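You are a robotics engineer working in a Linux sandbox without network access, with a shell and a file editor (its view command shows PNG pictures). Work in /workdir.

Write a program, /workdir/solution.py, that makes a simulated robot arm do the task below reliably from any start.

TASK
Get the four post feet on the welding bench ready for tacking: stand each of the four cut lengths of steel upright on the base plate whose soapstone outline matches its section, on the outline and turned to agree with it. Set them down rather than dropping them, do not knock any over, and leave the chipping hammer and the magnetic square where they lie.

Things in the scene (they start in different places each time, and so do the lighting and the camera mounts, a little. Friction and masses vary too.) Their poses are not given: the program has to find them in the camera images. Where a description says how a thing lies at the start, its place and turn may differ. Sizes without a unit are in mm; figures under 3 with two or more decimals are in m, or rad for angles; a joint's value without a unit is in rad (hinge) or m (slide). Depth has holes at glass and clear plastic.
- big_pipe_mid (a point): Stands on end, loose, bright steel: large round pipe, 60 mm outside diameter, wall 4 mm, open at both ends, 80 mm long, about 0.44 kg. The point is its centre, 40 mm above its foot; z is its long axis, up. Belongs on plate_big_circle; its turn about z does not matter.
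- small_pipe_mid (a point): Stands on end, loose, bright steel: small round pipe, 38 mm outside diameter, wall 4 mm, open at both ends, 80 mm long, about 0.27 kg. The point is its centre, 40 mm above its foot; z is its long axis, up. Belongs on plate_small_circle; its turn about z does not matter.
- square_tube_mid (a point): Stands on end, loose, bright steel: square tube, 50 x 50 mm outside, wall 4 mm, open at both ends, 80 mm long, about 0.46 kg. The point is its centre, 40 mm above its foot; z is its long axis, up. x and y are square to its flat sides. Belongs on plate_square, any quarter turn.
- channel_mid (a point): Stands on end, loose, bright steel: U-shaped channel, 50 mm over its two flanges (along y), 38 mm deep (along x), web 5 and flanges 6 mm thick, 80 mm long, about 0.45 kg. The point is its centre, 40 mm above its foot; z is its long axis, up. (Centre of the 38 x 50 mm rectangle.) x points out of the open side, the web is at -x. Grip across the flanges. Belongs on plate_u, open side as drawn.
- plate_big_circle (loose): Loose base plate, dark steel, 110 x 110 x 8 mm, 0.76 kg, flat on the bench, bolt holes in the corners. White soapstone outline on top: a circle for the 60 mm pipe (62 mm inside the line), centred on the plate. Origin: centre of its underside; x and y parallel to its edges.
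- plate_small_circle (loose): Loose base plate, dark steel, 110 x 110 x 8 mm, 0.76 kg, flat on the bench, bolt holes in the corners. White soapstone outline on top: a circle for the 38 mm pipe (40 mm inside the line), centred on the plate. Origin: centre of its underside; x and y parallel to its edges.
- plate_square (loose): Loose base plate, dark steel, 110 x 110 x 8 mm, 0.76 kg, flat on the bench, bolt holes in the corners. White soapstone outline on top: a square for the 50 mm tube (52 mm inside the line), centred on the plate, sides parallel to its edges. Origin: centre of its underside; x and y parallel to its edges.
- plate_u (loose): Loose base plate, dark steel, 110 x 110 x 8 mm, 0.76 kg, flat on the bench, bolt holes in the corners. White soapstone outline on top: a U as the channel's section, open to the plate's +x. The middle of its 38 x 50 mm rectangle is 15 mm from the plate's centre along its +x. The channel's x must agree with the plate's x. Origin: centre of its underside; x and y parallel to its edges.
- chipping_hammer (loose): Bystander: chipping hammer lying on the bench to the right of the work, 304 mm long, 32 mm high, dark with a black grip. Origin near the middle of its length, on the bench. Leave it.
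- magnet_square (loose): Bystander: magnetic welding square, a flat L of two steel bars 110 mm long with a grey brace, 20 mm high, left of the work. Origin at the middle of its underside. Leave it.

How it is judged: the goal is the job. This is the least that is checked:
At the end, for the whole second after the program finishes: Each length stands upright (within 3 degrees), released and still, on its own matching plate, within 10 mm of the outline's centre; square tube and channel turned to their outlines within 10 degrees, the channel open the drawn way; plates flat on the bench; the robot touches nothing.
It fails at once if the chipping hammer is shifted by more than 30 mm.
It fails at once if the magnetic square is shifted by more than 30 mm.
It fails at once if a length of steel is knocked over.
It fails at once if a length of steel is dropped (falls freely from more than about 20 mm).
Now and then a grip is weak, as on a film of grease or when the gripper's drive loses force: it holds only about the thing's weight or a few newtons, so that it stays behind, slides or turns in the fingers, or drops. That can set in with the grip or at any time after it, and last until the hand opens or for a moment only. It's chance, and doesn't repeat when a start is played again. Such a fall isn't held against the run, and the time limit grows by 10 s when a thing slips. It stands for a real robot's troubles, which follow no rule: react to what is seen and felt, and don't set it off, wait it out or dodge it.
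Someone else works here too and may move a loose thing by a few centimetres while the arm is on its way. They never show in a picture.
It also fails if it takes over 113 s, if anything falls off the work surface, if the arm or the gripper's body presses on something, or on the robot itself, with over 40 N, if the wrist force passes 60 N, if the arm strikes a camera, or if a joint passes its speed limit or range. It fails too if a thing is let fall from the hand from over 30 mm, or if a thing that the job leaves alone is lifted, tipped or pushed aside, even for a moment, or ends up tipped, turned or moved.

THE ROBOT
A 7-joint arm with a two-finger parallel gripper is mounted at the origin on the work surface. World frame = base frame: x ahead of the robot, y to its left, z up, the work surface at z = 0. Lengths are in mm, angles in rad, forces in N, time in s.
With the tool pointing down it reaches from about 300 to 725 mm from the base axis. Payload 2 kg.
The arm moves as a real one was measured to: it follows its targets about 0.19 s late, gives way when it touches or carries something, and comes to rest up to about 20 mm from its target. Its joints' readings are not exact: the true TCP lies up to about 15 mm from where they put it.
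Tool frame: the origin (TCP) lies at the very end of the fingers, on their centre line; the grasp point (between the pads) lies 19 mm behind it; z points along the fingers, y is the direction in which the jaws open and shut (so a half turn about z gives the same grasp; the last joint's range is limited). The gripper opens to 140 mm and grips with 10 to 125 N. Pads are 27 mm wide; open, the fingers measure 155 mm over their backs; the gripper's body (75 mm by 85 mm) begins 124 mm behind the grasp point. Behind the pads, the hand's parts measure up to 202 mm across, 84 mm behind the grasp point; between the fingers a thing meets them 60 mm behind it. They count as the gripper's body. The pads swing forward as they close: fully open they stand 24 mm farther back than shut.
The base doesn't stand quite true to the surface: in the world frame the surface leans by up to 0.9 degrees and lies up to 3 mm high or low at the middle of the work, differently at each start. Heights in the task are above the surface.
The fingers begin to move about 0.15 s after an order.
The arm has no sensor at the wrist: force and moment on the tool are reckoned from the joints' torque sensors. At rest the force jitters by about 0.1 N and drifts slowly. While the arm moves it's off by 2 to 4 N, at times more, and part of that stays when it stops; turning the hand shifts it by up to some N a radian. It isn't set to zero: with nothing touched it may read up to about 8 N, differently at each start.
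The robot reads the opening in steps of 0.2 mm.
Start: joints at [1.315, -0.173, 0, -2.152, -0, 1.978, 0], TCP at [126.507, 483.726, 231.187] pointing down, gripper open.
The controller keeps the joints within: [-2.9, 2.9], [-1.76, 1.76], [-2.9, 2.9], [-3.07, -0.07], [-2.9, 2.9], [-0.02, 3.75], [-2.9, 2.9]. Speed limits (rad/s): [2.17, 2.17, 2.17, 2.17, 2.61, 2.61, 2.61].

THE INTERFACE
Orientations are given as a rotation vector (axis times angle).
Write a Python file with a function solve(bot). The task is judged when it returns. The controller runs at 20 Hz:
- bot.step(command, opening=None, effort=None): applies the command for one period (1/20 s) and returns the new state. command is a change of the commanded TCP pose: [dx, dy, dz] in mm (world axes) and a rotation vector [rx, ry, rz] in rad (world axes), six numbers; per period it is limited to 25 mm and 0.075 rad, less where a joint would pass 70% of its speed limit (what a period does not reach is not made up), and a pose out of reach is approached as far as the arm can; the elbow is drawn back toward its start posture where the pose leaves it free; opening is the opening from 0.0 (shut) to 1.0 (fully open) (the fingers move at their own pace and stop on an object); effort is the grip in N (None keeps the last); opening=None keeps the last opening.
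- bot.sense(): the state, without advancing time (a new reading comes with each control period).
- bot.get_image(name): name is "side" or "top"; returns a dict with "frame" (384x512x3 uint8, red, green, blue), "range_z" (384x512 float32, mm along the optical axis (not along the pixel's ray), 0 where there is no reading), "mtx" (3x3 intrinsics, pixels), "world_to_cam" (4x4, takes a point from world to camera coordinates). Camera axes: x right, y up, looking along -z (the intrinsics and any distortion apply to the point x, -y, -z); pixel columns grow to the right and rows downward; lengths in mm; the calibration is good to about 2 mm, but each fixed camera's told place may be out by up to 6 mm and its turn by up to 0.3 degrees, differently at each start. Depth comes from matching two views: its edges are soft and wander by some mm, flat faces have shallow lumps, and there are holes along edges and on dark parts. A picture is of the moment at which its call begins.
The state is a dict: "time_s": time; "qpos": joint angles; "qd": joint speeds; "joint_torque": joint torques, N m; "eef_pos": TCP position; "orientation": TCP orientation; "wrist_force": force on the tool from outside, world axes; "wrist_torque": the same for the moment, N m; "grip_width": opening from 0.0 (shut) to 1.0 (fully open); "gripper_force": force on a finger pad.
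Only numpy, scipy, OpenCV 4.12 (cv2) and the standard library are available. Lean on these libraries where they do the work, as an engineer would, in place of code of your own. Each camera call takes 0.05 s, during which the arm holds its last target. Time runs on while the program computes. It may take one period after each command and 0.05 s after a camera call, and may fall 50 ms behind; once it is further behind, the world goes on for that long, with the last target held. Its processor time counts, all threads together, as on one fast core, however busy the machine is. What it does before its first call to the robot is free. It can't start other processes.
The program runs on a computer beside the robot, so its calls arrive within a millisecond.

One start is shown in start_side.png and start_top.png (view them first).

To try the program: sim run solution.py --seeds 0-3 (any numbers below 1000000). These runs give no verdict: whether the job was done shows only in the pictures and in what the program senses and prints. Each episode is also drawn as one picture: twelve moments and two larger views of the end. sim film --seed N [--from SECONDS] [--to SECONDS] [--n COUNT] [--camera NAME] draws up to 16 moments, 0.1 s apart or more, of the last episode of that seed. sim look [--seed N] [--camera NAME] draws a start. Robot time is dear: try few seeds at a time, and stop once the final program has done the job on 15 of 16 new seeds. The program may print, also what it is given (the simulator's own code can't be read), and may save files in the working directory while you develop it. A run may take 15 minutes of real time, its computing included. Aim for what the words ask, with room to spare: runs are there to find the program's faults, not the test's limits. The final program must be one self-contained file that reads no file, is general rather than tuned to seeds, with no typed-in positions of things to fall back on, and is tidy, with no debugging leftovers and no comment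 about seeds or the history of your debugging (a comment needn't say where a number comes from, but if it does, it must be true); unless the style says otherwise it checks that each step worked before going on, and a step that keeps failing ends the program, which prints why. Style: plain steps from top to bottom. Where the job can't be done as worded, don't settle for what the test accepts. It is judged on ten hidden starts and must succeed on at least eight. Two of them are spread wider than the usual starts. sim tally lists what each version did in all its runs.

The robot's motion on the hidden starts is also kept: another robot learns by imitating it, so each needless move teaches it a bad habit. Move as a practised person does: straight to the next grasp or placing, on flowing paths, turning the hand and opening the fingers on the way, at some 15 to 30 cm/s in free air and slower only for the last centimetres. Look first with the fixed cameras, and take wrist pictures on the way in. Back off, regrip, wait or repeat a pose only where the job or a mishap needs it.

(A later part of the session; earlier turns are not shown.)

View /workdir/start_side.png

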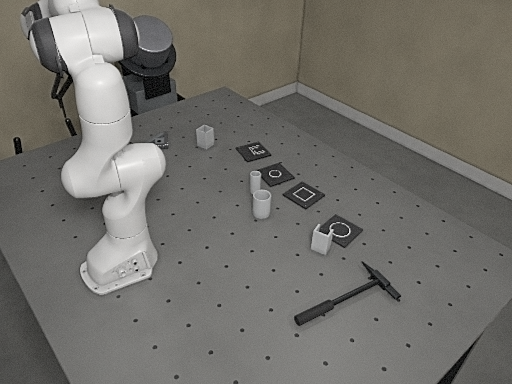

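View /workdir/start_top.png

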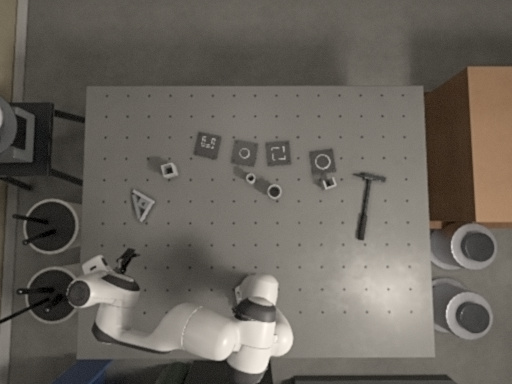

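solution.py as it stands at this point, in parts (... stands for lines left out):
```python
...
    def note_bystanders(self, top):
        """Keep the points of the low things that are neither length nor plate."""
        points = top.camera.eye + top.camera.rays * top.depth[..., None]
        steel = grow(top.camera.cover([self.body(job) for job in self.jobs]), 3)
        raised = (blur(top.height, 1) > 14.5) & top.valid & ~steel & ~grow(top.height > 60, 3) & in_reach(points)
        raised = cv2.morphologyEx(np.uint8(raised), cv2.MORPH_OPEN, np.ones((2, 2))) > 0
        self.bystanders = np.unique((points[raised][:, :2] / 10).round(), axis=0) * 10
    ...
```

```bash
cd /workdir; python3 - <<'E'
s=open('solution.py').read()
s=s.replace('''        steel = grow(top.camera.cover([self.body(job) for job in self.jobs]), 3)
        raised = (blur(top.height, 1) > 14.5) & top.valid & ~steel &''','''        plates = [stand(EDGE_POINTS, job.plate, PLATE_TOP) for job in self.jobs]
        known = grow(top.camera.cover([self.body(job) for job in self.jobs] + plates), 3)
        raised = (blur(top.height, 1) > 13) & top.valid & ~known &''')
open('solution.py','w').write(s)
E
cat > dev.py <<'E'
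import sys,os,pickle,time,types,traceback
import numpy as np
S=types.ModuleType('S');sys.modules['S']=S
exec(compile(open('/workdir/solution.py').read(),'solution.py','exec'),S.__dict__)
np.set_printoptions(suppress=True,precision=1,linewidth=200)
G={}
class Rec:
    def __init__(s,b): s.b=b;s.log=[];s.im=[]
    def sense(s): return s.b.sense()
    def step(s,c,opening=None,effort=None):
        st=s.b.step(c,opening=opening,effort=effort);a=G['sc'].arm
        s.log.append(dict(s=st,c=np.array(c),op=opening,lead=a.lead.copy(),ref=a.sent[-1].copy(),off=a.offset.copy(),trim=a.trim.copy(),pos=a.level@st['eef_pos']+a.origin+a.offset,ph=G.get('ph')));return st
    def get_image(s,n):
        st=s.b.sense();im=s.b.get_image(n);sc=G.get('sc');x=None
        if sc: x=dict(off=sc.arm.offset.copy(),jobs=[(j.steel.copy(),j.plate.copy()) for j in sc.jobs],held=sc.jobs.index(sc.held) if sc.held else None,in_hand=sc.in_hand,ph=G.get('ph'),tb={k:c.to_bench for k,c in sc.cameras.items()})
        s.im.append((n,st,im,x));return im
def wrapf(name):
    f=getattr(S,name)
    def g(sc,*a,**k):
        G['ph']=name;t=sc.arm.state['time_s']
        try: return f(sc,*a,**k)
        finally:
            r=sc.arm;x=''
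            if name=='grip': x='gap %.1f inhand %s off %s'%(r.gap,sc.in_hand,r.offset)
            if name=='set_down': x='foot %s F %s'%(r.position+r.rotation@sc.in_hand[:3],r.force)
            G['line']=G.get('line','')+' %s@%.1f %s'%(name,t,x)
            if name=='release': print(a[0].section.name,G.pop('line'))
    setattr(S,name,g)
for n in ('reach','grip','carry','set_down','release'): wrapf(n)
init=S.Scene.__init__
def ini(self,b): init(self,b);G['sc']=self
S.Scene.__init__=ini
look=S.Scene.look
def lk(self,n,job,*a,**k):
    old=[(j.steel.copy(),j.plate.copy()) for j in self.jobs];r=look(self,n,job,*a,**k)
    for j,(s,p) in zip(self.jobs,old):
        for w,u,v in (('steel',s,j.steel),('plate',p,j.plate)):
            if S.apart(u,v)>4: print('  JUMP %.2f %s %s %s %s dyaw %.2f tcp dist %.0f z %.0f %s'%(self.arm.state['time_s'],n,j.section.name,w,(v-u)[:2],(v-u)[2],S.apart(self.arm.position,u),self.arm.position[2],G.get('ph')))
    return r
S.Scene.look=lk
def solve(bot):
    b=Rec(bot);G.clear()
    try: S.solve(b)
    except Exception: traceback.print_exc()
    print('end',bot.sense()['time_s'],G.get('line',''))
    sc=G.get('sc');tag='%d_%d'%(time.time()%100000,os.getpid())
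    if sc:
        G['ph']='check';a=sc.arm
        a.move([S.raised(a.lead,200),[200,420,260,a.lead[3]]],400)
        for _ in range(10): a.step()
        for n in ('top','side'):
            v=S.View(sc.cameras[n],b.get_image(n));o=''
            for j in sc.jobs:
                p=S.refine_plate(v,j.plate)[0];ol=p+S.turn(p[2])@[j.section.outline_x,0,0]
                q,c,_=S.fit_rim(v,j.section,ol,8,~v.robot,12,.24)
                o+=' | %s %.0fdeg c%.2f'%((q-ol)[:2],np.degrees(q[2]-ol[2]),c)
            print('CHECK',n,o)
    d='/workdir/runs/'+tag;os.makedirs(d);print(tag)
    pickle.dump(b.log,open(d+'/log.pkl','wb'))
    for i in range(0,len(b.im),60):
        pickle.dump([(n,s,dict(im,range_z=(im['range_z']*8).clip(0,65000).astype('u2')),x) for n,s,im,x in b.im[i:i+60]],open(d+'/im%03d.pkl'%i,'wb'))
E
df -h . | tail -1; sim run dev.py --seeds 0-1
```

```text
/dev/vda        252G  1.9G   80G   3% /
seed 0: ran (55.82 s, 0.47 s of it while the program computed)
  peaks (forces smoothed over 0.04 s; joint_speed as a share of its limit): {'wrist_N': 8.12, 'joint_speed': 0.53}
  printed:
    channel: it slipped in the fingers at 6.7 s
      JUMP 8.62 side channel steel [-7.4  1.4] dyaw 0.06 tcp dist 2 z 39 release
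    channel  reach@0.1  grip@4.3 gap 48.6 inhand [ 4.2  0.  29.6  6.3] off [-12.9  -1.2  -1.9] carry@4.9  set_down@6.7 foot [469.  100.1   8.6] F [ 7.   0.4 -6.2] release@8.2 
    channel  reach@9.0  grip@10.8 gap 51.1 inhand [ 3.4 -0.  32.7  6.3] off [-9.2  2.1 -1.7] carry@11.4  set_down@12.8 foot [475.1  99.    8.7] F [ 3.7 -0.5 -0.7] release@13.3 
    big pipe: it slipped in the fingers at 19.6 s
      JUMP 21.62 side big pipe steel [3.3 8.6] dyaw 0.00 tcp dist 4 z 36 release
    big pipe  reach@14.1  grip@16.5 gap 57.4 inhand [-1.9 -0.  29.1  0. ] off [-10.9   3.5  -3.9] carry@17.1  set_down@19.6 foot [ 524.4 -145.1    9.1] F [ 5.1  2.2 -3.1] release@21.2 
    big pipe  reach@22.0  grip@23.9 gap 57.4 inhand [-0.6 -0.  31.   0. ] off [-9.1  5.4 -4.3] carry@24.5  set_down@25.4 foot [ 527.  -153.3    7.4] F [ 5.7  1.4 -5. ] release@26.2 
    square tube: it slipped in the fingers at 32.3 s
      JUMP 34.38 side square tube steel [-9.3 -1.6] dyaw -0.03 tcp dist 1 z 37 release
    square tube  reach@27.1  grip@29.4 gap 48.8 inhand [ 0.5 -0.  29.7  0. ] off [-5.8  7.1 -5.4] carry@30.0  set_down@32.3 foot [628.6  64.    8.4] F [ 4.4  1.5 -3.9] release@33.9 
    square tube  reach@34.8  grip@37.1 gap 48.6 inhand [-1.6 -0.  28.9  0. ] off [-10.8   4.2  -4.1] carry@37.6  set_down@39.5 foot [635.3  98.9   8.6] F [ 5.2  2.6 -4.7] release@40.5 
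    small pipe  reach@41.4  grip@44.5 gap 36.4 inhand [-0.6 -0.  30.6  0. ] off [-6.3  7.  -5.1] carry@45.1  set_down@49.3 foot [ 679.5 -113.     9.3] F [ 5.6  1.2 -2.6] release@50.3 
    big pipe: 3.6 mm and 0.0 degrees from its outline
    small pipe: 9.1 mm and 0.0 degrees from its outline
    square tube: 3.8 mm and 0.7 degrees from its outline
    channel: 4.2 mm and 11.7 degrees from its outline
    end 51.775 
    CHECK top  | [-2.5  2.5] 0deg c0.75 | [-7.   5.5] 0deg c0.73 | [-3.5  4. ] 0deg c0.74 | [ 4. -2.] -11deg c0.73
    CHECK side  | [-2.5  2. ] 0deg c0.78 | [-7.5  4.5] 0deg c0.78 | [-1.5  3. ] 0deg c0.75 | [4.5 0.5] -12deg c0.72
    13640_9795
seed 1: ran (49.28 s, 0.57 s of it while the program computed)
  peaks (forces smoothed over 0.04 s; joint_speed as a share of its limit): {'wrist_N': 12.02, 'joint_speed': 0.44}
  printed:
      JUMP 12.20 side channel steel [3.9 4.1] dyaw -0.13 tcp dist 18 z 29 release
    channel  reach@0.1  grip@3.5 gap 48.6 inhand [ 2.5  0.  28.3  0. ] off [-5.6 -1.1 -8.5] carry@4.1  set_down@10.9 foot [ 546.  -368.    15.1] F [-3.9 -3.2  9.5] release@11.7 
    big pipe  reach@12.6  grip@18.6 gap 57.0 inhand [-1.6 -0.  32.1  0. ] off [-1.4  6.1 -9.6] carry@19.2  set_down@25.4 foot [416.8  87.1  10. ] F [-4.8 -4.8  3.5] release@26.1 
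    square tube  reach@26.9  grip@29.1 gap 48.8 inhand [-3.   0.  28.7 -0. ] off [-3.1  4.2 -7.8] carry@29.6  set_down@32.4 foot [664.3 -31.    9.7] F [-7.4 -3.5  3.1] release@33.0 
    small pipe  reach@33.8  grip@39.8 gap 35.3 inhand [-3.  -0.  30.9  0. ] off [-4.4  3.7 -8.6] carry@40.4  set_down@43.0 foot [503.5 -68.9   8.7] F [-3.7 -4.8  1.7] release@44.0 
    big pipe: 8.0 mm and 0.0 degrees from its outline
    small pipe: 5.1 mm and 0.0 degrees from its outline
    square tube: 4.7 mm and 1.8 degrees from its outline
    channel: 7.4 mm and 2.4 degrees from its outline
    end 45.5 
    CHECK top  | [-7.  -2.5] 0deg c0.78 | [-2.5  5. ] 0deg c0.74 | [-0.5  3.5] 0deg c0.73 | [4.5 5. ] 1deg c0.72
    CHECK side  | [-9.  -4.5] 0deg c0.65 | [-1.  3.] 0deg c0.77 | [-2.   4.5] 0deg c0.69 | [6.  5.5] 0deg c0.77
    13630_9794
seed 0 drawn, picture: /workdir/pics/film_8_0.png
seed 1 drawn, picture: /workdir/pics/film_8_1.png
2 run
```

View /workdir/pics/film_8_0.png

```bash
cd /workdir; cat > lg.py <<'E'
import pickle,sys,glob,numpy as np
from scipy.spatial.transform import Rotation as R
np.set_printoptions(suppress=True,precision=1,linewidth=220,floatmode='fixed',sign=' ')
L=pickle.load(open(glob.glob('runs/*%s/log.pkl'%sys.argv[1])[0],'rb'));a,b=map(float,sys.argv[2:4]);k=int(sys.argv[4]) if len(sys.argv)>4 else 1
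for e in L[::k]:
    s=e['s']
    if a<=s['time_s']<=b:
        m=R.from_rotvec(s['orientation']).as_matrix()
        print('%.2f'%s['time_s'],e['ph'][:5],'pos',e['pos'],'lead-pos',e['lead'][:3]-e['pos'],'trim',e['trim'][:3],'tilt',np.degrees(m[:2,2]),'off',e['off'],'F',s['wrist_force'],'g %.1f %.0f'%(s['grip_width']*140,s['gripper_force']))
E
python3 lg.py 9795 2 8.8; python3 lg.py 9795 44 51 2
```

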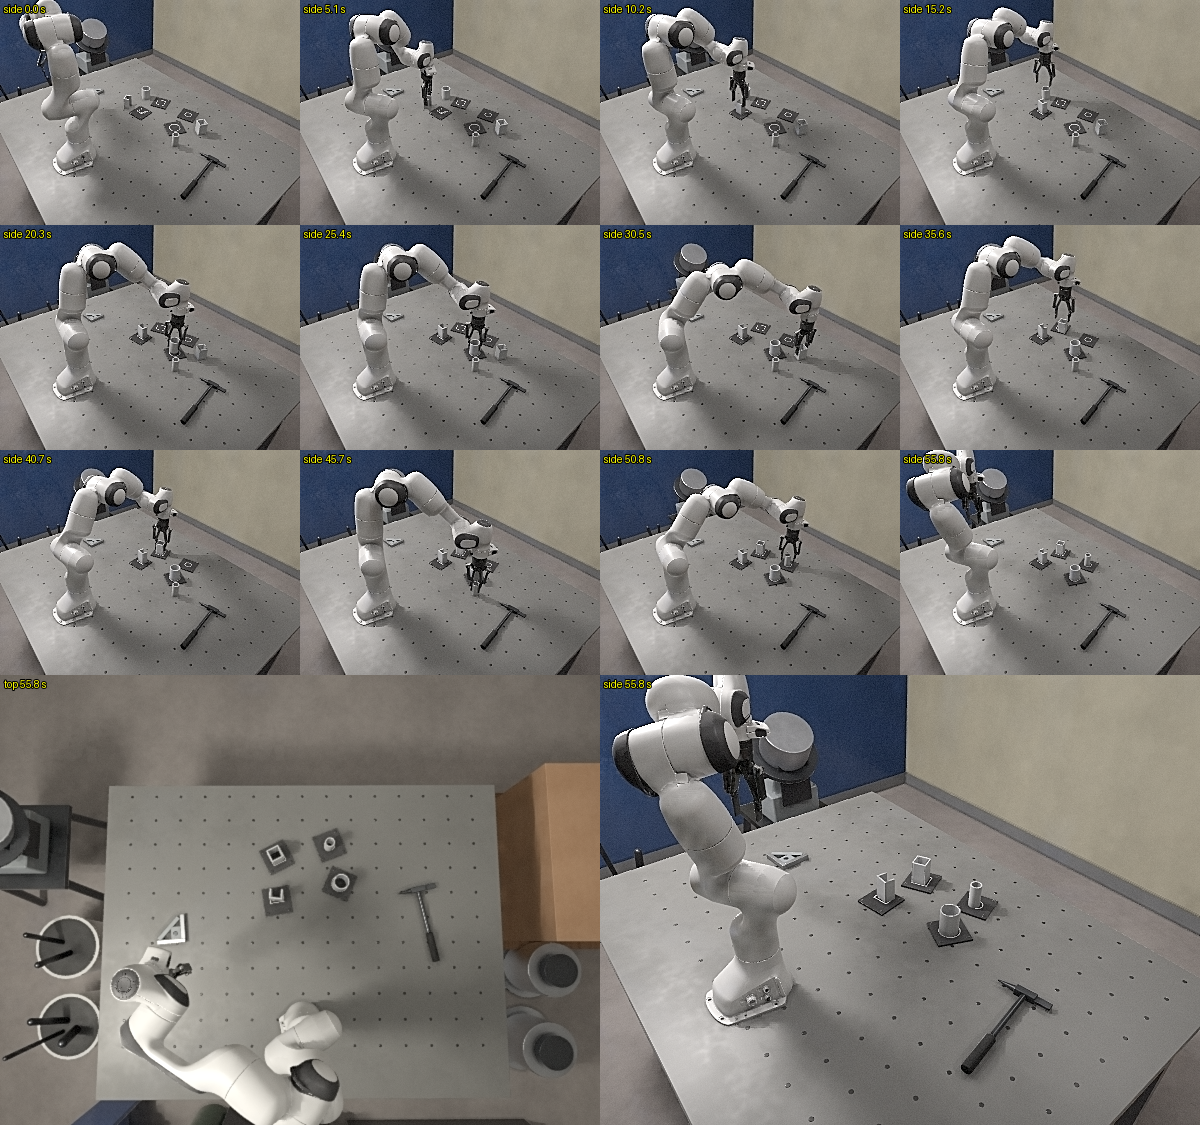

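```text
2.08 reach pos [ 286.9  334.0  167.3] lead-pos [ 54.9 -41.4 -15.9] trim [ 0.9 -1.4  1.4] tilt [-0.5  1.3] off [-9.5 -1.9 -2.7] F [ 7.2 -1.1 -7.9] g 82.0 0
2.12 reach pos [ 294.1  328.2  166.6] lead-pos [ 54.3 -41.4 -17.3] trim [ 1.1 -1.4  1.2] tilt [-0.4  1.4] off [-9.5 -1.9 -2.7] F [ 6.3 -0.7 -8.5] g 82.0 0
2.17 reach pos [ 301.1  322.6  165.6] lead-pos [ 53.8 -41.7 -18.4] trim [ 1.3 -1.4  1.1] tilt [-0.3  1.5] off [-9.5 -1.9 -2.7] F [ 6.7 -0.2 -7.9] g 82.0 0
2.27 reach pos [ 315.5  310.4  162.3] lead-pos [ 52.6 -41.2 -19.3] trim [ 1.5 -1.4  0.9] tilt [-0.2  1.5] off [-9.5 -1.9 -2.7] F [ 5.6 -2.1 -6.6] g 82.0 0
2.33 reach pos [ 321.7  304.7  160.3] lead-pos [ 53.0 -41.2 -19.4] trim [ 1.6 -1.4  0.7] tilt [-0.2  1.4] off [-9.5 -1.9 -2.7] F [ 6.1 -2.0 -6.9] g 82.0 0
2.38 reach pos [ 327.9  299.2  158.1] lead-pos [ 53.4 -41.6 -19.3] trim [ 1.8 -1.4  0.4] tilt [-0.2  1.4] off [-9.5 -1.9 -2.7] F [ 5.5 -2.3 -7.7] g 82.0 0
2.48 reach pos [ 340.7  285.8  153.2] lead-pos [ 53.6 -39.9 -18.6] trim [ 2.0 -1.4  0.2] tilt [-0.2  1.3] off [-9.8 -3.1 -2.3] F [ 7.2 -3.6 -7.2] g 82.0 0
2.52 reach pos [ 346.5  279.8  150.3] lead-pos [ 54.5 -39.8 -17.9] trim [ 2.2 -1.4 -0.0] tilt [-0.2  1.2] off [-9.8 -3.1 -2.3] F [ 6.8 -3.8 -7.1] g 82.0 0
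2.58 reach pos [ 352.3  274.1  147.5] lead-pos [ 55.2 -39.9 -17.1] trim [ 2.4 -1.4 -0.2] tilt [-0.2  1.2] off [-9.8 -3.1 -2.3] F [ 6.9 -3.7 -6.4] g 82.0 0
2.67 reach pos [ 364.8  261.5  141.6] lead-pos [ 55.8 -39.0 -15.4] trim [ 2.6 -1.4 -0.3] tilt [-0.2  1.1] off [-9.8 -3.1 -2.3] F [ 7.3 -4.4 -7.2] g 82.0 0
2.73 reach pos [ 370.4  255.6  139.0] lead-pos [ 56.7 -38.8 -14.9] trim [ 2.8 -1.4 -0.3] tilt [-0.2  1.0] off [-9.8 -3.1 -2.3] F [ 5.7 -4.9 -7.8] g 82.0 0
2.77 reach pos [ 376.5  249.9  136.6] lead-pos [ 57.2 -39.1 -14.6] trim [ 3.1 -1.4 -0.3] tilt [-0.2  1.0] off [-9.8 -3.1 -2.3] F [ 5.2 -4.3 -7.3] g 82.0 0
2.88 reach pos [ 389.0  239.0  131.9] lead-pos [ 45.1 -28.4  -9.9] trim [ 3.4 -1.3 -0.3] tilt [-0.1  0.9] off [-11.0  -2.1  -2.8] F [ 6.1 -6.2 -7.1] g 82.0 0
2.92 reach pos [ 395.2  233.3  129.9] lead-pos [ 38.8 -22.7  -7.9] trim [ 3.7 -1.3 -0.3] tilt [-0.1  0.8] off [-11.0  -2.1  -2.8] F [ 6.0 -5.5 -7.2] g 82.0 0
2.98 reach pos [ 401.6  227.8  128.0] lead-pos [ 32.4 -17.3 -12.5] trim [ 3.9 -1.2 -0.3] tilt [-0.1  0.7] off [-11.0  -2.1  -2.8] F [ 5.9 -4.7 -6.7] g 82.0 0
3.08 reach pos [ 413.8  217.7  123.8] lead-pos [ 20.1  -7.2 -14.8] trim [ 4.3 -1.2 -0.3] tilt [-0.0  0.5] off [-11.3  -1.1  -3.3] F [ 7.5 -6.3 -7.6] g 82.0 0
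3.12 reach pos [ 418.8  213.1  122.1] lead-pos [ 15.2  -2.6 -19.6] trim [ 4.7 -1.1 -0.3] tilt [-0.1  0.4] off [-11.3  -1.1  -3.3] F [ 6.6 -7.1 -7.9] g 82.0 0
3.17 reach pos [ 422.9  209.6  120.4] lead-pos [ 11.1   0.9 -24.4] trim [ 5.4 -0.9 -0.3] tilt [-0.1  0.3] off [-11.3  -1.1  -3.3] F [ 6.2 -7.4 -7.1] g 82.0 0
3.27 reach pos [ 427.7  205.5  116.7] lead-pos [  6.4   4.8 -27.2] trim [ 6.1 -0.5 -0.2] tilt [-0.0  0.1] off [-12.1  -1.3  -3.0] F [ 5.6 -7.2 -6.0] g 82.0 0
3.33 reach pos [ 429.1  204.6  114.4] lead-pos [  4.9   5.7 -31.4] trim [ 6.7  0.3 -0.1] tilt [-0.0  0.0] off [-12.1  -1.3  -3.0] F [ 5.1 -7.1 -6.0] g 82.0 0
3.38 reach pos [ 430.4  204.4  111.6] lead-pos [  3.6   5.9 -28.6] trim [ 7.2  1.0 -0.1] tilt [ 0.0 -0.0] off [-12.1  -1.3  -3.0] F [ 4.6 -7.3 -5.8] g 82.0 0
3.48 reach pos [ 432.6  205.2  104.9] lead-pos [  2.2   4.5 -21.9] trim [ 7.5  1.8 -0.1] tilt [ 0.1 -0.1] off [-12.4  -1.3  -2.7] F [ 3.8 -6.3 -5.7] g 82.0 0
3.52 reach pos [ 433.5  205.5  100.9] lead-pos [  1.3   4.2 -24.4] trim [ 7.5  2.5 -0.2] tilt [ 0.1 -0.1] off [-12.4  -1.3  -2.7] F [ 3.6 -6.0 -6.0] g 82.0 0
3.58 reach pos [ 434.4  206.1   96.9] lead-pos [  0.4   3.6 -26.9] trim [ 7.4  3.1 -0.3] tilt [ 0.0 -0.1] off [-12.4  -1.3  -2.7] F [ 3.4 -6.0 -6.2] g 82.0 0
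3.67 reach pos [ 435.6  207.2   89.3] lead-pos [ -0.7   0.3 -32.3] trim [ 7.3  3.6 -0.4] tilt [-0.1 -0.1] off [-12.6  -1.2  -2.4] F [ 3.8 -6.3 -7.2] g 82.0 0
3.73 reach pos [ 436.0  207.5   85.9] lead-pos [ -1.1   0.1 -35.4] trim [ 7.0  4.0 -0.5] tilt [-0.2 -0.1] off [-12.6  -1.2  -2.4] F [ 3.8 -6.6 -7.5] g 82.0 0
3.77 reach pos [ 436.6  207.9   82.8] lead-pos [ -1.6  -0.3 -38.8] trim [ 6.8  4.3 -0.6] tilt [-0.2 -0.0] off [-12.6  -1.2  -2.4] F [ 3.9 -6.8 -6.9] g 82.0 0
3.88 reach pos [ 437.8  209.2   75.9] lead-pos [ -2.8  -1.6 -41.6] trim [ 6.4  4.6 -0.6] tilt [-0.2  0.1] off [-12.6  -0.8  -2.6] F [ 3.9 -7.0 -6.7] g 82.0 0
3.92 reach pos [ 437.9  209.2   72.0] lead-pos [ -2.9  -1.6 -39.7] trim [ 6.1  4.7 -0.6] tilt [-0.2  0.2] off [-12.6  -0.8  -2.6] F [ 3.6 -6.7 -6.1] g 82.0 0
3.98 reach pos [ 438.3  209.3   67.5] lead-pos [ -3.3  -1.8 -36.3] trim [ 5.7  4.7 -0.7] tilt [-0.1  0.2] off [-12.6  -0.8  -2.6] F [ 3.9 -6.6 -5.9] g 82.0 0
4.08 reach pos [ 437.9  209.5   55.7] lead-pos [ -3.0  -1.9 -25.3] trim [ 5.2  4.7 -0.7] tilt [-0.1  0.3] off [-12.5  -0.6  -2.7] F [ 3.7 -5.6 -6.6] g 82.0 0
4.12 reach pos [ 437.1  209.0   49.7] lead-pos [ -2.2  -1.4 -19.5] trim [ 4.9  4.6 -0.8] tilt [-0.1  0.3] off [-12.5  -0.6  -2.7] F [ 4.3 -6.5 -6.8] g 82.0 0
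4.17 reach pos [ 436.6  208.7   44.1] lead-pos [ -1.6  -1.1 -14.0] trim [ 4.6  4.6 -0.8] tilt [-0.2  0.3] off [-12.5  -0.6  -2.7] F [ 4.3 -5.7 -6.8] g 82.0 0
4.28 reach pos [ 435.2  207.5   35.5] lead-pos [-0.3  0.0 -5.5] trim [ 4.4  4.5 -1.0] tilt [-0.3  0.3] off [-12.9  -1.2  -1.9] F [ 5.0 -6.2 -7.4] g 82.0 0
4.33 reach pos [ 434.9  207.2   32.4] lead-pos [ 0.0  0.4 -2.4] trim [ 4.4  4.5 -1.0] tilt [-0.4  0.3] off [-12.9  -1.2  -1.9] F [ 4.5 -6.2 -8.1] g 82.0 0
4.38 grip pos [ 434.9  207.0   30.4] lead-pos [ 0.1  0.5 -0.3] trim [ 4.3  4.5 -1.0] tilt [-0.4  0.3] off [-12.9  -1.2  -1.9] F [ 4.4 -6.5 -8.1] g 82.0 0
4.42 grip pos [ 435.0  207.0   29.2] lead-pos [-0.0  0.6  0.8] trim [ 4.3  4.5 -0.8] tilt [-0.4  0.3] off [-12.9  -1.2  -1.9] F [ 4.4 -6.3 -8.2] g 82.0 0
4.47 grip pos [ 435.2  207.1   28.7] lead-pos [-0.2  0.5  1.3] trim [ 4.3  4.5 -0.6] tilt [-0.4  0.3] off [-12.9  -1.2  -1.9] F [ 4.6 -6.4 -7.9] g 82.0 0
4.53 grip pos [ 435.4  207.3   28.7] lead-pos [-0.5  0.3  1.3] trim [ 4.2  4.5 -0.3] tilt [-0.4  0.4] off [-12.9  -1.2  -1.9] F [ 4.4 -6.6 -7.2] g 76.4 0
4.58 grip pos [ 435.8  207.5   28.8] lead-pos [-0.8  0.1  1.2] trim [ 4.1  4.4 -0.1] tilt [-0.4  0.4] off [-12.9  -1.2  -1.9] F [ 4.5 -6.6 -7.6] g 70.3 0
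4.62 grip pos [ 436.0  207.6   28.9] lead-pos [-1.1 -0.0  1.1] trim [ 4.0  4.4  0.1] tilt [-0.3  0.5] off [-12.9  -1.2  -1.9] F [ 4.3 -6.7 -7.5] g 64.4 0
4.67 grip pos [ 436.2  207.7   28.9] lead-pos [-1.3 -0.2  1.1] trim [ 3.8  4.4  0.3] tilt [-0.3  0.5] off [-12.9  -1.2  -1.9] F [ 4.2 -6.5 -7.5] g 58.3 0
4.72 grip pos [ 437.2  208.2   29.2] lead-pos [-2.2 -0.6  0.8] trim [ 3.7  4.3  0.5] tilt [-0.2  0.6] off [-12.9  -1.2  -1.9] F [ 5.0 -6.5 -6.4] g 52.4 0
4.78 grip pos [ 437.9  208.6   30.1] lead-pos [-2.9 -1.0 -0.0] trim [ 3.4  4.3  0.6] tilt [-0.0  0.7] off [-12.9  -1.2  -1.9] F [  5.0  -6.4 -10.0] g 48.8 74
4.83 grip pos [ 437.4  208.3   29.6] lead-pos [-2.4 -0.8  0.4] trim [ 3.1  4.1  0.6] tilt [-0.1  0.7] off [-12.9  -1.2  -1.9] F [-0.2 -8.8  7.1] g 48.6 82
4.88 grip pos [ 437.4  208.4   29.6] lead-pos [-2.4 -0.8  0.4] trim [ 2.8  4.1  0.6] tilt [-0.1  0.7] off [-12.9  -1.2  -1.9] F [ 4.1 -7.1 -6.4] g 48.6 80
4.92 carry pos [ 437.4  208.3   29.6] lead-pos [-2.4 -0.8  3.8] trim [ 2.5  4.0  0.7] tilt [-0.1  0.7] off [-12.9  -1.2  -1.9] F [ 4.1 -7.0 -5.8] g 48.6 80
5.03 carry pos [ 437.4  208.1   29.9] lead-pos [-2.5 -0.5 10.2] trim [ 2.2  3.9  0.7] tilt [-0.1  0.7] off [-12.9  -1.4  -1.6] F [ 3.8 -7.1 -4.8] g 48.6 80
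5.08 carry pos [ 437.4  208.1   29.9] lead-pos [-2.4 -0.5 13.6] trim [ 1.9  3.8  0.8] tilt [-0.1  0.8] off [-12.9  -1.4  -1.6] F [ 4.0 -7.1 -5.4] g 48.6 80
5.12 carry pos [ 437.4  208.1   29.9] lead-pos [-2.5 -0.6 16.9] trim [ 1.6  3.7  0.8] tilt [-0.1  0.8] off [-12.9  -1.4  -1.6] F [ 4.2 -7.1 -6.4] g 48.6 80
5.22 carry pos [ 437.5  208.1   30.1] lead-pos [-2.6 -0.5 23.5] trim [ 1.3  3.6  0.9] tilt [-0.1  0.8] off [-12.8  -1.5  -1.5] F [ 4.6 -7.0 -8.1] g 48.6 80
5.28 carry pos [ 437.6  208.1   30.2] lead-pos [-0.1 -7.9 23.5] trim [ 1.0  3.5  1.1] tilt [-0.1  0.8] off [-12.8  -1.5  -1.5] F [ 4.8 -6.9 -9.8] g 48.6 80
5.33 carry pos [ 437.6  208.2   30.3] lead-pos [  2.3 -15.2  23.4] trim [ 0.7  3.4  1.3] tilt [-0.1  0.8] off [-12.8  -1.5  -1.5] F [  4.5  -6.8 -12.2] g 48.6 80
5.42 carry pos [ 437.6  208.5   31.0] lead-pos [  6.8 -29.2  22.6] trim [ 0.4  3.3  1.5] tilt [-0.1  0.8] off [-12.8  -1.6  -1.3] F [  4.3  -6.8 -12.5] g 48.6 80
5.47 carry pos [ 438.0  208.8   31.7] lead-pos [  8.6 -35.8  21.9] trim [ 0.1  3.1  2.0] tilt [ 0.0  0.9] off [-12.8  -1.6  -1.3] F [  4.3  -6.3 -12.5] g 48.6 80
5.53 carry pos [ 438.3  208.3   32.9] lead-pos [ 10.4 -41.6  20.7] trim [-0.2  2.9  2.6] tilt [ 0.0  0.9] off [-12.8  -1.6  -1.3] F [  4.3  -6.2 -12.7] g 48.6 80
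5.62 carry pos [ 439.9  203.9   36.3] lead-pos [ 12.7 -48.9  17.3] trim [-0.4  2.6  3.6] tilt [ 0.0  1.0] off [-12.7  -1.5  -1.4] F [  4.1  -5.5 -12.6] g 48.6 80
5.67 carry pos [ 441.4  200.4   38.2] lead-pos [ 13.1 -50.8  15.4] trim [-0.5  2.4  5.4] tilt [ 0.0  1.0] off [-12.7  -1.5  -1.4] F [  4.6  -5.6 -11.9] g 48.6 80
5.72 carry pos [ 443.1  195.8   39.9] lead-pos [ 13.1 -51.4  13.7] trim [-0.5  2.1  7.2] tilt [ 0.1  1.1] off [-12.7  -1.5  -1.4] F [  5.6  -5.5 -11.6] g 48.6 80
5.83 carry pos [ 447.4  183.3   42.9] lead-pos [ 12.1 -48.6  10.7] trim [-0.5  1.7  8.8] tilt [ 0.0  1.1] off [-12.8  -1.4  -1.5] F [  5.1  -4.8 -12.1] g 48.6 80
5.88 carry pos [ 449.7  176.6   44.3] lead-pos [ 11.4 -46.3   9.3] trim [-0.6  1.3 10.1] tilt [ 0.0  1.1] off [-12.8  -1.4  -1.5] F [  6.4  -4.8 -11.9] g 48.6 80
5.92 carry pos [ 451.8  169.8   45.6] lead-pos [ 10.6 -43.9   8.0] trim [-0.6  1.0 11.2] tilt [ 0.0  1.1] off [-12.8  -1.4  -1.5] F [  6.2  -5.4 -11.9] g 48.6 80
6.03 carry pos [ 456.1  157.0   47.1] lead-pos [  8.9 -38.8   6.6] trim [-0.7  0.6 12.1] tilt [-0.0  1.1] off [-12.3  -0.9  -2.1] F [  6.1  -4.3 -11.9] g 48.6 80
6.08 carry pos [ 457.7  151.2   48.0] lead-pos [  8.5 -36.5   5.6] trim [-0.7  0.3 12.8] tilt [-0.0  1.1] off [-12.3  -0.9  -2.1] F [  6.4  -3.7 -12.3] g 48.6 80
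6.12 carry pos [ 459.1  146.0   48.8] lead-pos [  8.2 -34.5   4.8] trim [-0.8 -0.0 13.4] tilt [-0.0  1.1] off [-12.3  -0.9  -2.1] F [  6.5  -3.4 -12.8] g 48.6 80
6.22 carry pos [ 462.6  136.8   49.3] lead-pos [  6.7 -31.0   4.3] trim [-0.8 -0.3 13.9] tilt [-0.1  1.1] off [-11.3  -0.3  -2.9] F [  7.4  -4.6 -12.2] g 48.6 80
6.28 carry pos [ 463.6  132.6   49.8] lead-pos [  6.5 -29.3   3.8] trim [-0.8 -0.6 14.2] tilt [-0.1  1.2] off [-11.3  -0.3  -2.9] F [  7.4  -3.3 -12.3] g 48.6 80
6.33 carry pos [ 464.4  128.7   50.3] lead-pos [  6.4 -27.7   3.3] trim [-0.8 -1.0 14.5] tilt [-0.1  1.2] off [-11.3  -0.3  -2.9] F [  7.1  -2.1 -11.8] g 48.6 80
6.42 carry pos [ 466.6  121.9   50.7] lead-pos [  5.4 -23.0  -1.1] trim [-0.8 -1.3 14.7] tilt [-0.1  1.2] off [-10.7   0.5  -3.1] F [  6.9  -2.3 -11.1] g 48.6 80
6.47 carry pos [ 467.3  118.5   51.1] lead-pos [  4.7 -19.7  -4.4] trim [-0.7 -1.7 15.0] tilt [-0.1  1.2] off [-10.7   0.5  -3.1] F [  7.1  -1.8 -10.9] g 48.6 80
6.53 carry pos [ 467.9  115.4   51.4] lead-pos [  4.1 -16.6  -7.0] trim [-0.6 -2.2 15.1] tilt [-0.1  1.2] off [-10.7   0.5  -3.1] F [  7.1  -2.0 -11.4] g 48.6 80
6.62 carry pos [ 469.6  110.4   51.5] lead-pos [  2.7 -11.7  -7.8] trim [-0.5 -2.6 15.3] tilt [-0.1  1.2] off [-10.2   1.2  -3.4] F [  6.6  -1.0 -11.0] g 48.6 80
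6.67 carry pos [ 470.1  107.9   51.5] lead-pos [ 2.1 -9.2 -7.9] trim [-0.3 -3.1 15.4] tilt [-0.1  1.2] off [-10.2   1.2  -3.4] F [  6.5  -0.3 -11.3] g 48.6 80
6.72 carry pos [ 470.6  105.9   51.5] lead-pos [ 1.7 -7.2 -7.9] trim [-0.1 -3.6 15.5] tilt [-0.1  1.2] off [-10.2   1.2  -3.4] F [  7.2   0.2 -11.6] g 48.6 80
6.83 set_d pos [ 471.1  103.0   52.4] lead-pos [ 1.3 -2.8 -4.5] trim [ 0.0 -4.1 15.4] tilt [-0.1  1.2] off [-10.2   1.2  -2.4] F [  6.3   0.2 -11.8] g 48.6 80
6.88 set_d pos [ 471.2  102.0   52.3] lead-pos [ 1.3 -1.9 -5.7] trim [ 0.0 -4.1 15.4] tilt [-0.1  1.2] off [-10.2   1.2  -2.4] F [  5.9   0.6 -12.2] g 48.6 80
6.92 set_d pos [ 471.3  101.5   52.3] lead-pos [ 1.2 -1.4 -6.9] trim [ 0.0 -4.1 15.4] tilt [-0.1  1.2] off [-10.2   1.2  -2.4] F [  6.3   0.8 -11.4] g 48.6 80
6.97 set_d pos [ 471.3  101.2   52.3] lead-pos [ 1.2 -1.1 -8.1] trim [ 0.0 -4.1 15.4] tilt [-0.1  1.1] off [-10.2   1.2  -2.4] F [  5.9   0.8 -11.7] g 48.6 80
7.03 set_d pos [ 471.3  101.2   52.3] lead-pos [ 1.2 -1.0 -9.4] trim [ 0.0 -4.1 15.4] tilt [-0.1  1.1] off [-10.2   1.2  -2.4] F [  6.1   0.8 -11.8] g 48.6 80
7.08 set_d pos [ 471.3  101.2   52.3] lead-pos [  1.2  -1.1 -10.6] trim [ 0.0 -4.1 15.4] tilt [-0.1  1.1] off [-10.2   1.2  -2.4] F [  6.0   0.8 -11.7] g 48.6 80
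7.12 set_d pos [ 471.3  101.3   52.3] lead-pos [  1.2  -1.1 -11.9] trim [ 0.0 -4.1 15.4] tilt [-0.1  1.1] off [-10.2   1.2  -2.4] F [  5.8   0.9 -11.7] g 48.6 80
7.17 set_d pos [ 471.2  101.4   52.3] lead-pos [  1.3  -1.2 -13.1] trim [ 0.0 -4.1 15.4] tilt [-0.1  1.1] off [-10.2   1.2  -2.4] F [  6.1   1.0 -11.6] g 48.6 80
7.22 set_d pos [ 471.0  101.4   52.1] lead-pos [  1.5  -1.3 -14.2] trim [ 0.0 -4.1 15.4] tilt [-0.1  1.1] off [-10.2   1.2  -2.4] F [  6.2   1.1 -11.6] g 48.6 80
7.28 set_d pos [ 470.6  101.4   51.9] lead-pos [  1.9  -1.3 -15.2] trim [ 0.0 -4.1 15.4] tilt [-0.2  1.1] off [-10.2   1.2  -2.4] F [  6.4   1.0 -11.7] g 48.6 80
7.33 set_d pos [ 470.1  101.4   51.4] lead-pos [  2.4  -1.2 -16.0] trim [ 0.0 -4.1 15.4] tilt [-0.2  1.1] off [-10.2   1.2  -2.4] F [  6.4   0.5 -11.6] g 48.6 80
7.38 set_d pos [ 469.4  101.2   50.8] lead-pos [  3.1  -1.1 -16.6] trim [ 0.0 -4.1 15.4] tilt [-0.3  1.1] off [-10.2   1.2  -2.4] F [  6.4   0.5 -11.5] g 48.6 80
7.42 set_d pos [ 468.7  101.0   50.0] lead-pos [  3.8  -0.8 -17.1] trim [ 0.0 -4.1 15.4] tilt [-0.4  1.1] off [-10.2   1.2  -2.4] F [  6.4   0.3 -11.9] g 48.6 80
7.47 set_d pos [ 467.9  100.7   49.0] lead-pos [  4.6  -0.6 -17.3] trim [ 0.0 -4.1 15.4] tilt [-0.5  1.0] off [-10.2   1.2  -2.4] F [  7.0  -0.0 -11.9] g 48.6 80
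7.53 set_d pos [ 467.2  100.5   48.0] lead-pos [  5.3  -0.3 -17.5] trim [ 0.0 -4.1 15.4] tilt [-0.7  1.0] off [-10.2   1.2  -2.4] F [  7.2   0.2 -11.6] g 48.6 80
7.58 set_d pos [ 466.5  100.2   46.8] lead-pos [  6.0  -0.1 -17.6] trim [ 0.0 -4.1 15.4] tilt [-0.8  0.9] off [-10.2   1.2  -2.4] F [  7.3   0.5 -11.7] g 48.6 80
7.62 set_d pos [ 465.8  100.0   45.7] lead-pos [  6.7   0.2 -17.7] trim [ 0.0 -4.1 15.4] tilt [-0.9  0.9] off [-10.2   1.2  -2.4] F [  7.5   0.6 -12.0] g 48.6 80
7.67 set_d pos [ 465.1   99.7   44.5] lead-pos [  7.4   0.4 -17.8] trim [ 0.0 -4.1 15.4] tilt [-1.1  0.9] off [-10.2   1.2  -2.4] F [  7.6   0.7 -11.9] g 48.6 80
7.72 set_d pos [ 464.5   99.5   43.3] lead-pos [  8.0   0.6 -17.9] trim [ 0.0 -4.1 15.4] tilt [-1.2  0.8] off [-10.2   1.2  -2.4] F [  7.7   0.7 -12.2] g 48.6 80
7.78 set_d pos [ 463.9   99.3   42.1] lead-pos [  8.6   0.8 -18.0] trim [ 0.0 -4.1 15.4] tilt [-1.3  0.8] off [-10.2   1.2  -2.4] F [  7.8   1.0 -12.1] g 48.6 80
7.83 set_d pos [ 463.6   99.2   41.0] lead-pos [  8.9   1.0 -18.1] trim [ 0.0 -4.1 15.4] tilt [-1.4  0.8] off [-10.2   1.2  -2.4] F [  7.7   0.7 -12.0] g 48.6 80
7.88 set_d pos [ 463.5   99.1   39.8] lead-pos [  9.0   1.1 -18.1] trim [ 0.0 -4.1 15.4] tilt [-1.4  0.7] off [-10.2   1.2  -2.4] F [  8.0   0.7 -11.7] g 48.6 80
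7.92 set_d pos [ 463.5   99.0   38.6] lead-pos [  9.0   1.1 -18.2] trim [ 0.0 -4.1 15.4] tilt [-1.4  0.7] off [-10.2   1.2  -2.4] F [  8.1   0.6 -12.0] g 48.6 80
7.97 set_d pos [ 463.7   99.1   38.3] lead-pos [  8.7   1.0 -19.1] trim [ 0.0 -4.1 15.4] tilt [-1.4  0.7] off [-10.2   1.2  -2.4] F [ 6.8  0.4 -7.2] g 48.6 80
8.03 set_d pos [ 464.3   99.3   38.4] lead-pos [  8.2   0.9 -20.5] trim [ 0.0 -4.1 15.4] tilt [-1.3  0.7] off [-10.2   1.2  -2.4] F [ 7.5  0.4 -8.9] g 48.6 80
8.07 set_d pos [ 464.6   99.3   38.3] lead-pos [  7.8   0.8 -21.6] trim [ 0.0 -4.1 15.4] tilt [-1.3  0.7] off [-10.2   1.2  -2.4] F [ 7.3  0.5 -7.6] g 48.6 80
8.12 set_d pos [ 465.0   99.4   38.3] lead-pos [  7.5   0.7 -22.9] trim [ 0.0 -4.1 15.4] tilt [-1.2  0.8] off [-10.2   1.2  -2.4] F [ 7.1  0.6 -7.1] g 48.6 80
8.18 set_d pos [ 465.3   99.5   38.3] lead-pos [  7.2   0.7 -24.1] trim [ 0.0 -4.1 15.4] tilt [-1.1  0.8] off [-10.2   1.2  -2.4] F [ 7.0  0.4 -6.2] g 48.6 80
8.22 relea pos [ 465.6   99.5   38.2] lead-pos [  6.8   0.6 -15.9] trim [ 0.0 -4.1 15.4] tilt [-1.1  0.8] off [-10.2   1.2  -2.4] F [ 6.7  0.3 -5.2] g 48.6 80
8.28 relea pos [ 465.9   99.6   38.2] lead-pos [  6.5   0.5 -15.9] trim [ 0.0 -4.1 15.4] tilt [-1.0  0.8] off [-10.2   1.2  -2.4] F [ 6.8  0.2 -5.8] g 48.6 80
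8.32 relea pos [ 466.0   99.6   38.2] lead-pos [  6.5   0.5 -15.9] trim [ 0.0 -4.1 15.4] tilt [-1.0  0.8] off [-10.2   1.2  -2.4] F [ 6.8  0.1 -5.8] g 48.6 80
8.38 relea pos [ 466.0   99.7   38.1] lead-pos [  6.5   0.5 -15.8] trim [ 0.0 -4.1 15.4] tilt [-1.0  0.8] off [-10.2   1.2  -2.4] F [ 7.9 -0.0 -7.1] g 55.8 0
8.43 relea pos [ 466.3   99.8   38.1] lead-pos [  6.2   0.4 -15.8] trim [ 0.0 -4.1 15.4] tilt [-1.0  0.8] off [-10.2   1.2  -2.4] F [ 7.5  0.3 -6.8] g 64.0 0
8.47 relea pos [ 466.6   99.9   38.1] lead-pos [  5.9   0.3 -15.8] trim [ 0.0 -4.1 15.4] tilt [-0.9  0.8] off [-10.2   1.2  -2.4] F [ 7.6  0.3 -6.8] g 71.9 0
8.53 relea pos [ 466.8   99.9   38.2] lead-pos [ 5.7  0.3 -7.6] trim [ 0.0 -4.1 15.4] tilt [-0.9  0.8] off [-10.2   1.2  -2.4] F [ 7.5  0.3 -6.8] g 79.8 0
8.57 relea pos [ 466.9   99.9   38.2] lead-pos [ 5.6  0.3  0.7] trim [ 0.7 -4.0 13.5] tilt [-0.9  0.9] off [-10.2   1.2  -2.4] F [ 7.6  0.3 -6.9] g 82.0 0
8.62 relea pos [ 466.9   99.9   38.2] lead-pos [ 5.6  0.3  9.0] trim [ 1.4 -4.0 11.6] tilt [-0.9  0.9] off [-10.2   1.2  -2.4] F [ 7.5  0.2 -6.9] g 82.0 0
8.72 relea pos [ 467.5   99.9   38.8] lead-pos [  5.0   0.2  25.0] trim [ 2.0 -3.9  9.7] tilt [-0.8  0.9] off [-10.2   1.2  -1.9] F [ 7.5  0.3 -6.8] g 82.0 0
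8.78 relea pos [ 467.7  100.0   38.9] lead-pos [  4.8   0.2  33.3] trim [ 2.6 -3.9  8.6] tilt [-0.8  0.9] off [-10.2   1.2  -1.9] F [ 7.8  0.3 -6.9] g 82.0 0
44.02 reach pos [ 430.3 -251.0   79.0] lead-pos [  2.4  -3.2 -44.7] trim [10.9 -6.2  1.0] tilt [-0.0  0.6] off [-6.5  6.6 -5.1] F [ 6.2  0.9 -5.3] g 70.1 0
44.17 reach pos [ 431.6 -252.0   65.2] lead-pos [  1.2  -2.1 -34.5] trim [11.4 -6.8  0.9] tilt [ 0.1  0.5] off [-6.5  6.6 -4.9] F [ 5.9  1.5 -6.5] g 70.1 0
44.33 reach pos [ 432.0 -252.5   47.3] lead-pos [  0.8  -1.4 -17.2] trim [11.7 -7.2  0.7] tilt [-0.1  0.6] off [-6.3  6.9 -5.2] F [ 5.1  1.9 -7.4] g 70.1 0
44.42 reach pos [ 431.5 -253.0   37.8] lead-pos [ 1.2 -0.9 -7.7] trim [12.0 -7.5  0.2] tilt [-0.3  0.6] off [-6.3  6.9 -5.2] F [ 5.2  1.6 -7.5] g 70.1 0
44.58 grip pos [ 431.2 -253.3   30.5] lead-pos [ 1.5 -0.9 -0.5] trim [12.4 -7.7 -0.2] tilt [-0.5  0.6] off [-6.3  7.0 -5.1] F [ 5.4  1.6 -7.3] g 70.1 0
44.67 grip pos [ 431.4 -253.5   29.7] lead-pos [ 1.3 -0.7  0.3] trim [12.8 -7.8 -0.1] tilt [-0.5  0.6] off [-6.3  7.0 -5.1] F [ 5.3  1.6 -6.9] g 70.1 0
44.77 grip pos [ 431.9 -253.8   29.8] lead-pos [ 0.9 -0.4  0.2] trim [13.0 -7.9 -0.0] tilt [-0.4  0.6] off [-6.3  7.0 -5.1] F [ 5.2  1.6 -6.7] g 58.3 0
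44.88 grip pos [ 432.2 -254.0   29.8] lead-pos [ 0.6 -0.1  0.2] trim [13.2 -7.9  0.0] tilt [-0.3  0.6] off [-6.3  7.0 -5.1] F [ 5.4  1.4 -6.8] g 46.3 0
44.98 grip pos [ 433.8 -255.1   30.8] lead-pos [-1.1  0.9 -0.8] trim [13.3 -7.8  0.1] tilt [-0.0  0.5] off [-6.3  7.0 -5.1] F [ 6.5  0.9 -8.3] g 36.6 70
45.08 grip pos [ 433.8 -255.0   30.6] lead-pos [-1.0  0.8 -0.6] trim [13.0 -7.6 -0.1] tilt [-0.0  0.6] off [-6.3  7.0 -5.1] F [ 5.3  1.2 -5.4] g 36.4 79
45.17 carry pos [ 433.8 -255.0   30.6] lead-pos [-1.0  0.8  5.6] trim [12.8 -7.4 -0.2] tilt [-0.0  0.6] off [-6.3  7.0 -5.1] F [ 4.9  1.4 -3.6] g 36.4 79
45.33 carry pos [ 433.5 -255.2   30.9] lead-pos [-0.8  1.0 14.5] trim [12.5 -7.2 -0.3] tilt [ 0.0  0.7] off [-6.6  6.8 -4.8] F [ 4.9  1.4 -4.3] g 36.4 79
45.48 carry pos [ 433.8 -255.1   31.0] lead-pos [-1.0  0.9 23.6] trim [12.3 -7.0 -0.3] tilt [ 0.1  0.7] off [-6.7  6.8 -4.8] F [ 5.5  0.9 -8.0] g 36.4 79
45.58 carry pos [ 434.2 -254.9   31.2] lead-pos [ 18.5   0.3  23.4] trim [11.9 -6.9  0.0] tilt [ 0.1  0.7] off [-6.7  6.8 -4.8] F [  5.6   1.1 -10.5] g 36.4 79
45.73 carry pos [ 437.0 -254.5   33.9] lead-pos [ 45.4   1.3  20.7] trim [11.4 -6.8  0.9] tilt [ 0.4  0.6] off [-6.7  6.8 -4.7] F [  5.1   1.4 -10.2] g 36.4 79
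45.88 carry pos [ 445.9 -253.4   41.8] lead-pos [ 66.0   4.6  12.8] trim [10.8 -6.8  2.5] tilt [ 0.6  0.6] off [-6.7  6.9 -4.7] F [  5.4   2.1 -10.0] g 36.4 79
45.98 carry pos [ 456.8 -252.2   49.3] lead-pos [ 74.4   8.1   5.3] trim [10.9 -6.8  4.9] tilt [ 0.9  0.6] off [-6.7  6.9 -4.7] F [  4.0   1.9 -10.5] g 36.4 79
46.12 carry pos [ 482.4 -249.7   58.3] lead-pos [76.9 15.5 -3.7] trim [11.2 -6.9  5.4] tilt [ 1.1  0.5] off [-6.9  6.7 -4.5] F [ 5.1  1.2 -8.5] g 36.4 79
46.27 carry pos [ 511.4 -244.9   60.8] lead-pos [74.7 23.9 -6.2] trim [11.6 -7.0  4.4] tilt [ 0.9  0.7] off [-7.3  6.4 -4.1] F [ 6.4  1.6 -8.8] g 36.4 79
46.38 carry pos [ 530.6 -239.5   59.0] lead-pos [72.2 29.2 -4.4] trim [12.0 -7.0  3.1] tilt [ 0.8  0.8] off [-7.3  6.4 -4.1] F [ 5.1  0.7 -9.1] g 36.4 79
46.52 carry pos [ 560.1 -227.7   55.3] lead-pos [66.0 35.9 -0.7] trim [12.3 -7.1  2.4] tilt [ 0.4  1.1] off [-7.6  6.5 -4.1] F [  5.7   0.8 -10.4] g 36.4 79
46.67 carry pos [ 587.2 -212.8   53.0] lead-pos [ 60.0  42.2   1.6] trim [12.6 -7.2  2.5] tilt [ 0.1  1.4] off [-8.4  6.0 -3.5] F [ 6.8  1.1 -9.6] g 36.4 79
46.77 carry pos [ 604.0 -201.8   51.9] lead-pos [ 55.9  46.4   2.7] trim [12.8 -7.3  3.1] tilt [-0.0  1.4] off [-8.4  6.0 -3.5] F [ 6.2  0.6 -9.7] g 36.4 79
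46.92 carry pos [ 627.6 -183.0   52.0] lead-pos [ 49.4  52.0   2.6] trim [13.0 -7.4  3.8] tilt [-0.2  1.3] off [-9.0  5.8 -3.4] F [ 6.3  1.6 -8.9] g 36.4 79
47.08 carry pos [ 648.9 -161.1   52.5] lead-pos [38.4 47.1 -1.9] trim [13.2 -7.5  4.6] tilt [-0.3  1.2] off [-9.2  5.9 -3.6] F [ 6.5  2.9 -9.8] g 36.4 79
47.17 carry pos [ 661.6 -145.9   52.8] lead-pos [25.8 31.9 -7.4] trim [13.3 -7.6  5.0] tilt [-0.4  1.1] off [-9.2  5.9 -3.6] F [ 5.5  1.8 -8.5] g 36.4 79
47.33 carry pos [ 677.8 -123.1   52.6] lead-pos [ 9.7  9.5 -8.1] trim [13.5 -7.7  5.3] tilt [-0.4  1.0] off [-9.9  5.6 -3.4] F [ 5.6  2.9 -7.8] g 36.4 79
47.48 carry pos [ 687.6 -109.2   48.2] lead-pos [ 0.0 -4.5 -3.6] trim [13.6 -7.9  5.5] tilt [-0.4  0.8] off [-9.9  6.1 -3.7] F [ 6.0  2.2 -9.2] g 36.4 79
47.58 carry pos [ 689.7 -107.3   44.4] lead-pos [-2.0 -6.3  0.2] trim [13.2 -9.3  5.5] tilt [-0.5  0.7] off [-9.9  6.1 -3.7] F [ 6.3  2.3 -9.8] g 36.4 79
47.73 carry pos [ 691.0 -108.5   41.3] lead-pos [-3.9 -5.1  3.3] trim [ 12.6 -10.6   5.9] tilt [-0.5  0.7] off [-9.5  6.5 -4.6] F [ 5.8  1.2 -9.2] g 36.4 79
47.88 carry pos [ 691.6 -110.1   41.5] lead-pos [-4.6 -3.4  3.1] trim [ 11.8 -11.7   6.4] tilt [-0.5  0.6] off [-9.3  6.8 -4.9] F [ 5.9  1.4 -9.1] g 36.4 79
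47.98 carry pos [ 691.4 -111.4   41.5] lead-pos [-4.4 -2.1  3.0] trim [ 11.0 -12.3   6.8] tilt [-0.5  0.6] off [-9.3  6.8 -4.9] F [ 6.3  1.6 -9.5] g 36.4 79
48.12 carry pos [ 690.8 -113.1   41.5] lead-pos [-4.2 -0.4  3.1] trim [ 10.1 -12.6   7.4] tilt [-0.5  0.6] off [-9.5  6.7 -4.9] F [ 6.0  1.2 -9.7] g 36.4 79
48.27 carry pos [ 690.8 -113.7   41.3] lead-pos [-4.4  0.2  3.2] trim [  9.2 -12.6   8.1] tilt [-0.5  0.6] off [-9.5  6.8 -5.1] F [ 5.9  1.2 -9.5] g 36.4 79
48.38 carry pos [ 690.7 -114.0   41.3] lead-pos [-4.4  0.5  3.2] trim [  8.3 -12.6   8.8] tilt [-0.5  0.6] off [-9.5  6.8 -5.1] F [ 6.0  1.2 -9.4] g 36.4 79
48.52 carry pos [ 690.7 -113.9   41.3] lead-pos [-4.5  0.2  3.3] trim [  7.3 -12.4   9.5] tilt [-0.5  0.6] off [-9.5  6.9 -5.2] F [ 6.0  1.2 -9.5] g 36.4 79
48.67 carry pos [ 690.6 -113.9   41.3] lead-pos [-4.1  0.3  3.3] trim [  6.3 -12.3  10.3] tilt [-0.5  0.6] off [-9.6  6.9 -5.2] F [ 6.1  1.3 -9.5] g 36.4 79
48.77 carry pos [ 690.7 -114.1   41.5] lead-pos [-4.2  0.4  3.1] trim [  5.3 -12.2  11.0] tilt [-0.4  0.6] off [-9.6  6.9 -5.2] F [ 6.2  1.4 -9.6] g 36.4 79
48.92 carry pos [ 690.7 -114.4   42.5] lead-pos [-4.5  0.8  2.1] trim [  4.2 -12.1  11.7] tilt [-0.4  0.6] off [-9.8  6.8 -5.2] F [ 6.2  1.5 -9.5] g 36.4 79
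49.08 carry pos [ 690.1 -114.5   43.5] lead-pos [-4.0  0.9  1.1] trim [  3.1 -11.9  12.2] tilt [-0.4  0.6] off [-9.7  6.8 -5.3] F [ 6.2  1.5 -9.2] g 36.4 79
49.17 carry pos [ 689.2 -114.4   44.1] lead-pos [-3.1  0.7  0.5] trim [  2.2 -11.7  12.4] tilt [-0.4  0.6] off [-9.7  6.8 -5.3] F [ 5.9  1.6 -9.1] g 36.4 79
49.33 carry pos [ 687.6 -113.9   44.4] lead-pos [-1.5  0.4  0.1] trim [  1.7 -11.6  12.5] tilt [-0.5  0.6] off [-9.6  6.9 -5.5] F [ 6.3  1.5 -9.0] g 36.4 79
49.42 set_d pos [ 686.4 -113.7   44.7] lead-pos [-0.4  0.2 -2.6] trim [  1.5 -11.5  12.4] tilt [-0.5  0.6] off [-9.6  6.9 -5.5] F [ 6.3  1.4 -9.1] g 36.4 79
49.52 set_d pos [ 685.4 -113.6   44.8] lead-pos [ 0.7  0.1 -5.3] trim [  1.5 -11.5  12.4] tilt [-0.6  0.6] off [-9.6  6.9 -5.5] F [ 6.2  1.5 -9.3] g 36.4 79
49.62 set_d pos [ 684.5 -113.4   44.8] lead-pos [ 1.5 -0.1 -7.7] trim [  1.5 -11.5  12.4] tilt [-0.7  0.6] off [-9.6  6.9 -5.5] F [ 6.4  1.3 -9.5] g 36.4 79
49.73 set_d pos [ 683.7 -113.3   44.1] lead-pos [ 2.4 -0.2 -9.5] trim [  1.5 -11.5  12.4] tilt [-0.8  0.7] off [-9.6  6.9 -5.5] F [ 6.6  1.5 -9.4] g 36.4 79
49.83 set_d pos [ 682.3 -113.1   42.8] lead-pos [  3.8  -0.4 -10.7] trim [  1.5 -11.5  12.4] tilt [-0.9  0.7] off [-9.6  6.9 -5.5] F [ 6.7  1.4 -9.0] g 36.4 79
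49.92 set_d pos [ 680.6 -112.8   41.2] lead-pos [  5.5  -0.7 -11.6] trim [  1.5 -11.5  12.4] tilt [-1.1  0.7] off [-9.6  6.9 -5.5] F [ 6.7  0.7 -8.9] g 36.4 79
50.02 set_d pos [ 679.7 -112.6   40.0] lead-pos [  6.4  -0.9 -12.9] trim [  1.5 -11.5  12.4] tilt [-1.2  0.7] off [-9.6  6.9 -5.5] F [ 6.6  1.0 -6.8] g 36.4 79
50.12 set_d pos [ 679.8 -112.7   40.0] lead-pos [  6.2  -0.8 -15.4] trim [  1.5 -11.5  12.4] tilt [-1.2  0.7] off [-9.6  6.9 -5.5] F [ 6.1  1.1 -5.5] g 36.4 79
50.23 set_d pos [ 680.1 -112.7   39.9] lead-pos [  6.0  -0.8 -17.8] trim [  1.5 -11.5  12.4] tilt [-1.1  0.7] off [-9.6  6.9 -5.5] F [ 5.8  1.1 -4.1] g 36.4 79
50.33 set_d pos [ 680.4 -112.8   39.8] lead-pos [  5.6  -0.7 -20.3] trim [  1.5 -11.5  12.4] tilt [-1.1  0.7] off [-9.6  6.9 -5.5] F [ 5.6  1.2 -2.6] g 36.4 79
50.42 relea pos [ 680.8 -112.9   39.8] lead-pos [  5.3  -0.6 -12.1] trim [  1.5 -11.5  12.4] tilt [-1.0  0.7] off [-9.6  6.9 -5.5] F [ 5.6  1.3 -2.4] g 36.4 79
50.52 relea pos [ 680.7 -112.9   39.4] lead-pos [  5.4  -0.6 -11.7] trim [  1.5 -11.5  12.4] tilt [-1.0  0.7] off [-9.6  6.9 -5.5] F [ 5.7  1.5 -6.1] g 43.6 0
50.62 relea pos [ 680.3 -112.8   38.4] lead-pos [  5.7  -0.7 -10.7] trim [  1.5 -11.5  12.4] tilt [-1.0  0.7] off [-9.6  6.9 -5.5] F [ 6.6  1.3 -6.0] g 59.7 0
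50.77 relea pos [ 680.2 -112.8   37.8] lead-pos [ 5.8 -0.7 15.6] trim [  2.2 -11.6  11.2] tilt [-1.0  0.7] off [-9.5  6.9 -5.6] F [ 6.7  1.0 -6.1] g 70.1 0
50.88 relea pos [ 680.4 -112.8   37.8] lead-pos [ 5.6 -0.7 32.7] trim [  3.6 -11.7   8.9] tilt [-0.9  0.7] off [-9.5  6.9 -5.6] F [ 6.7  1.2 -6.1] g 70.1 0
```

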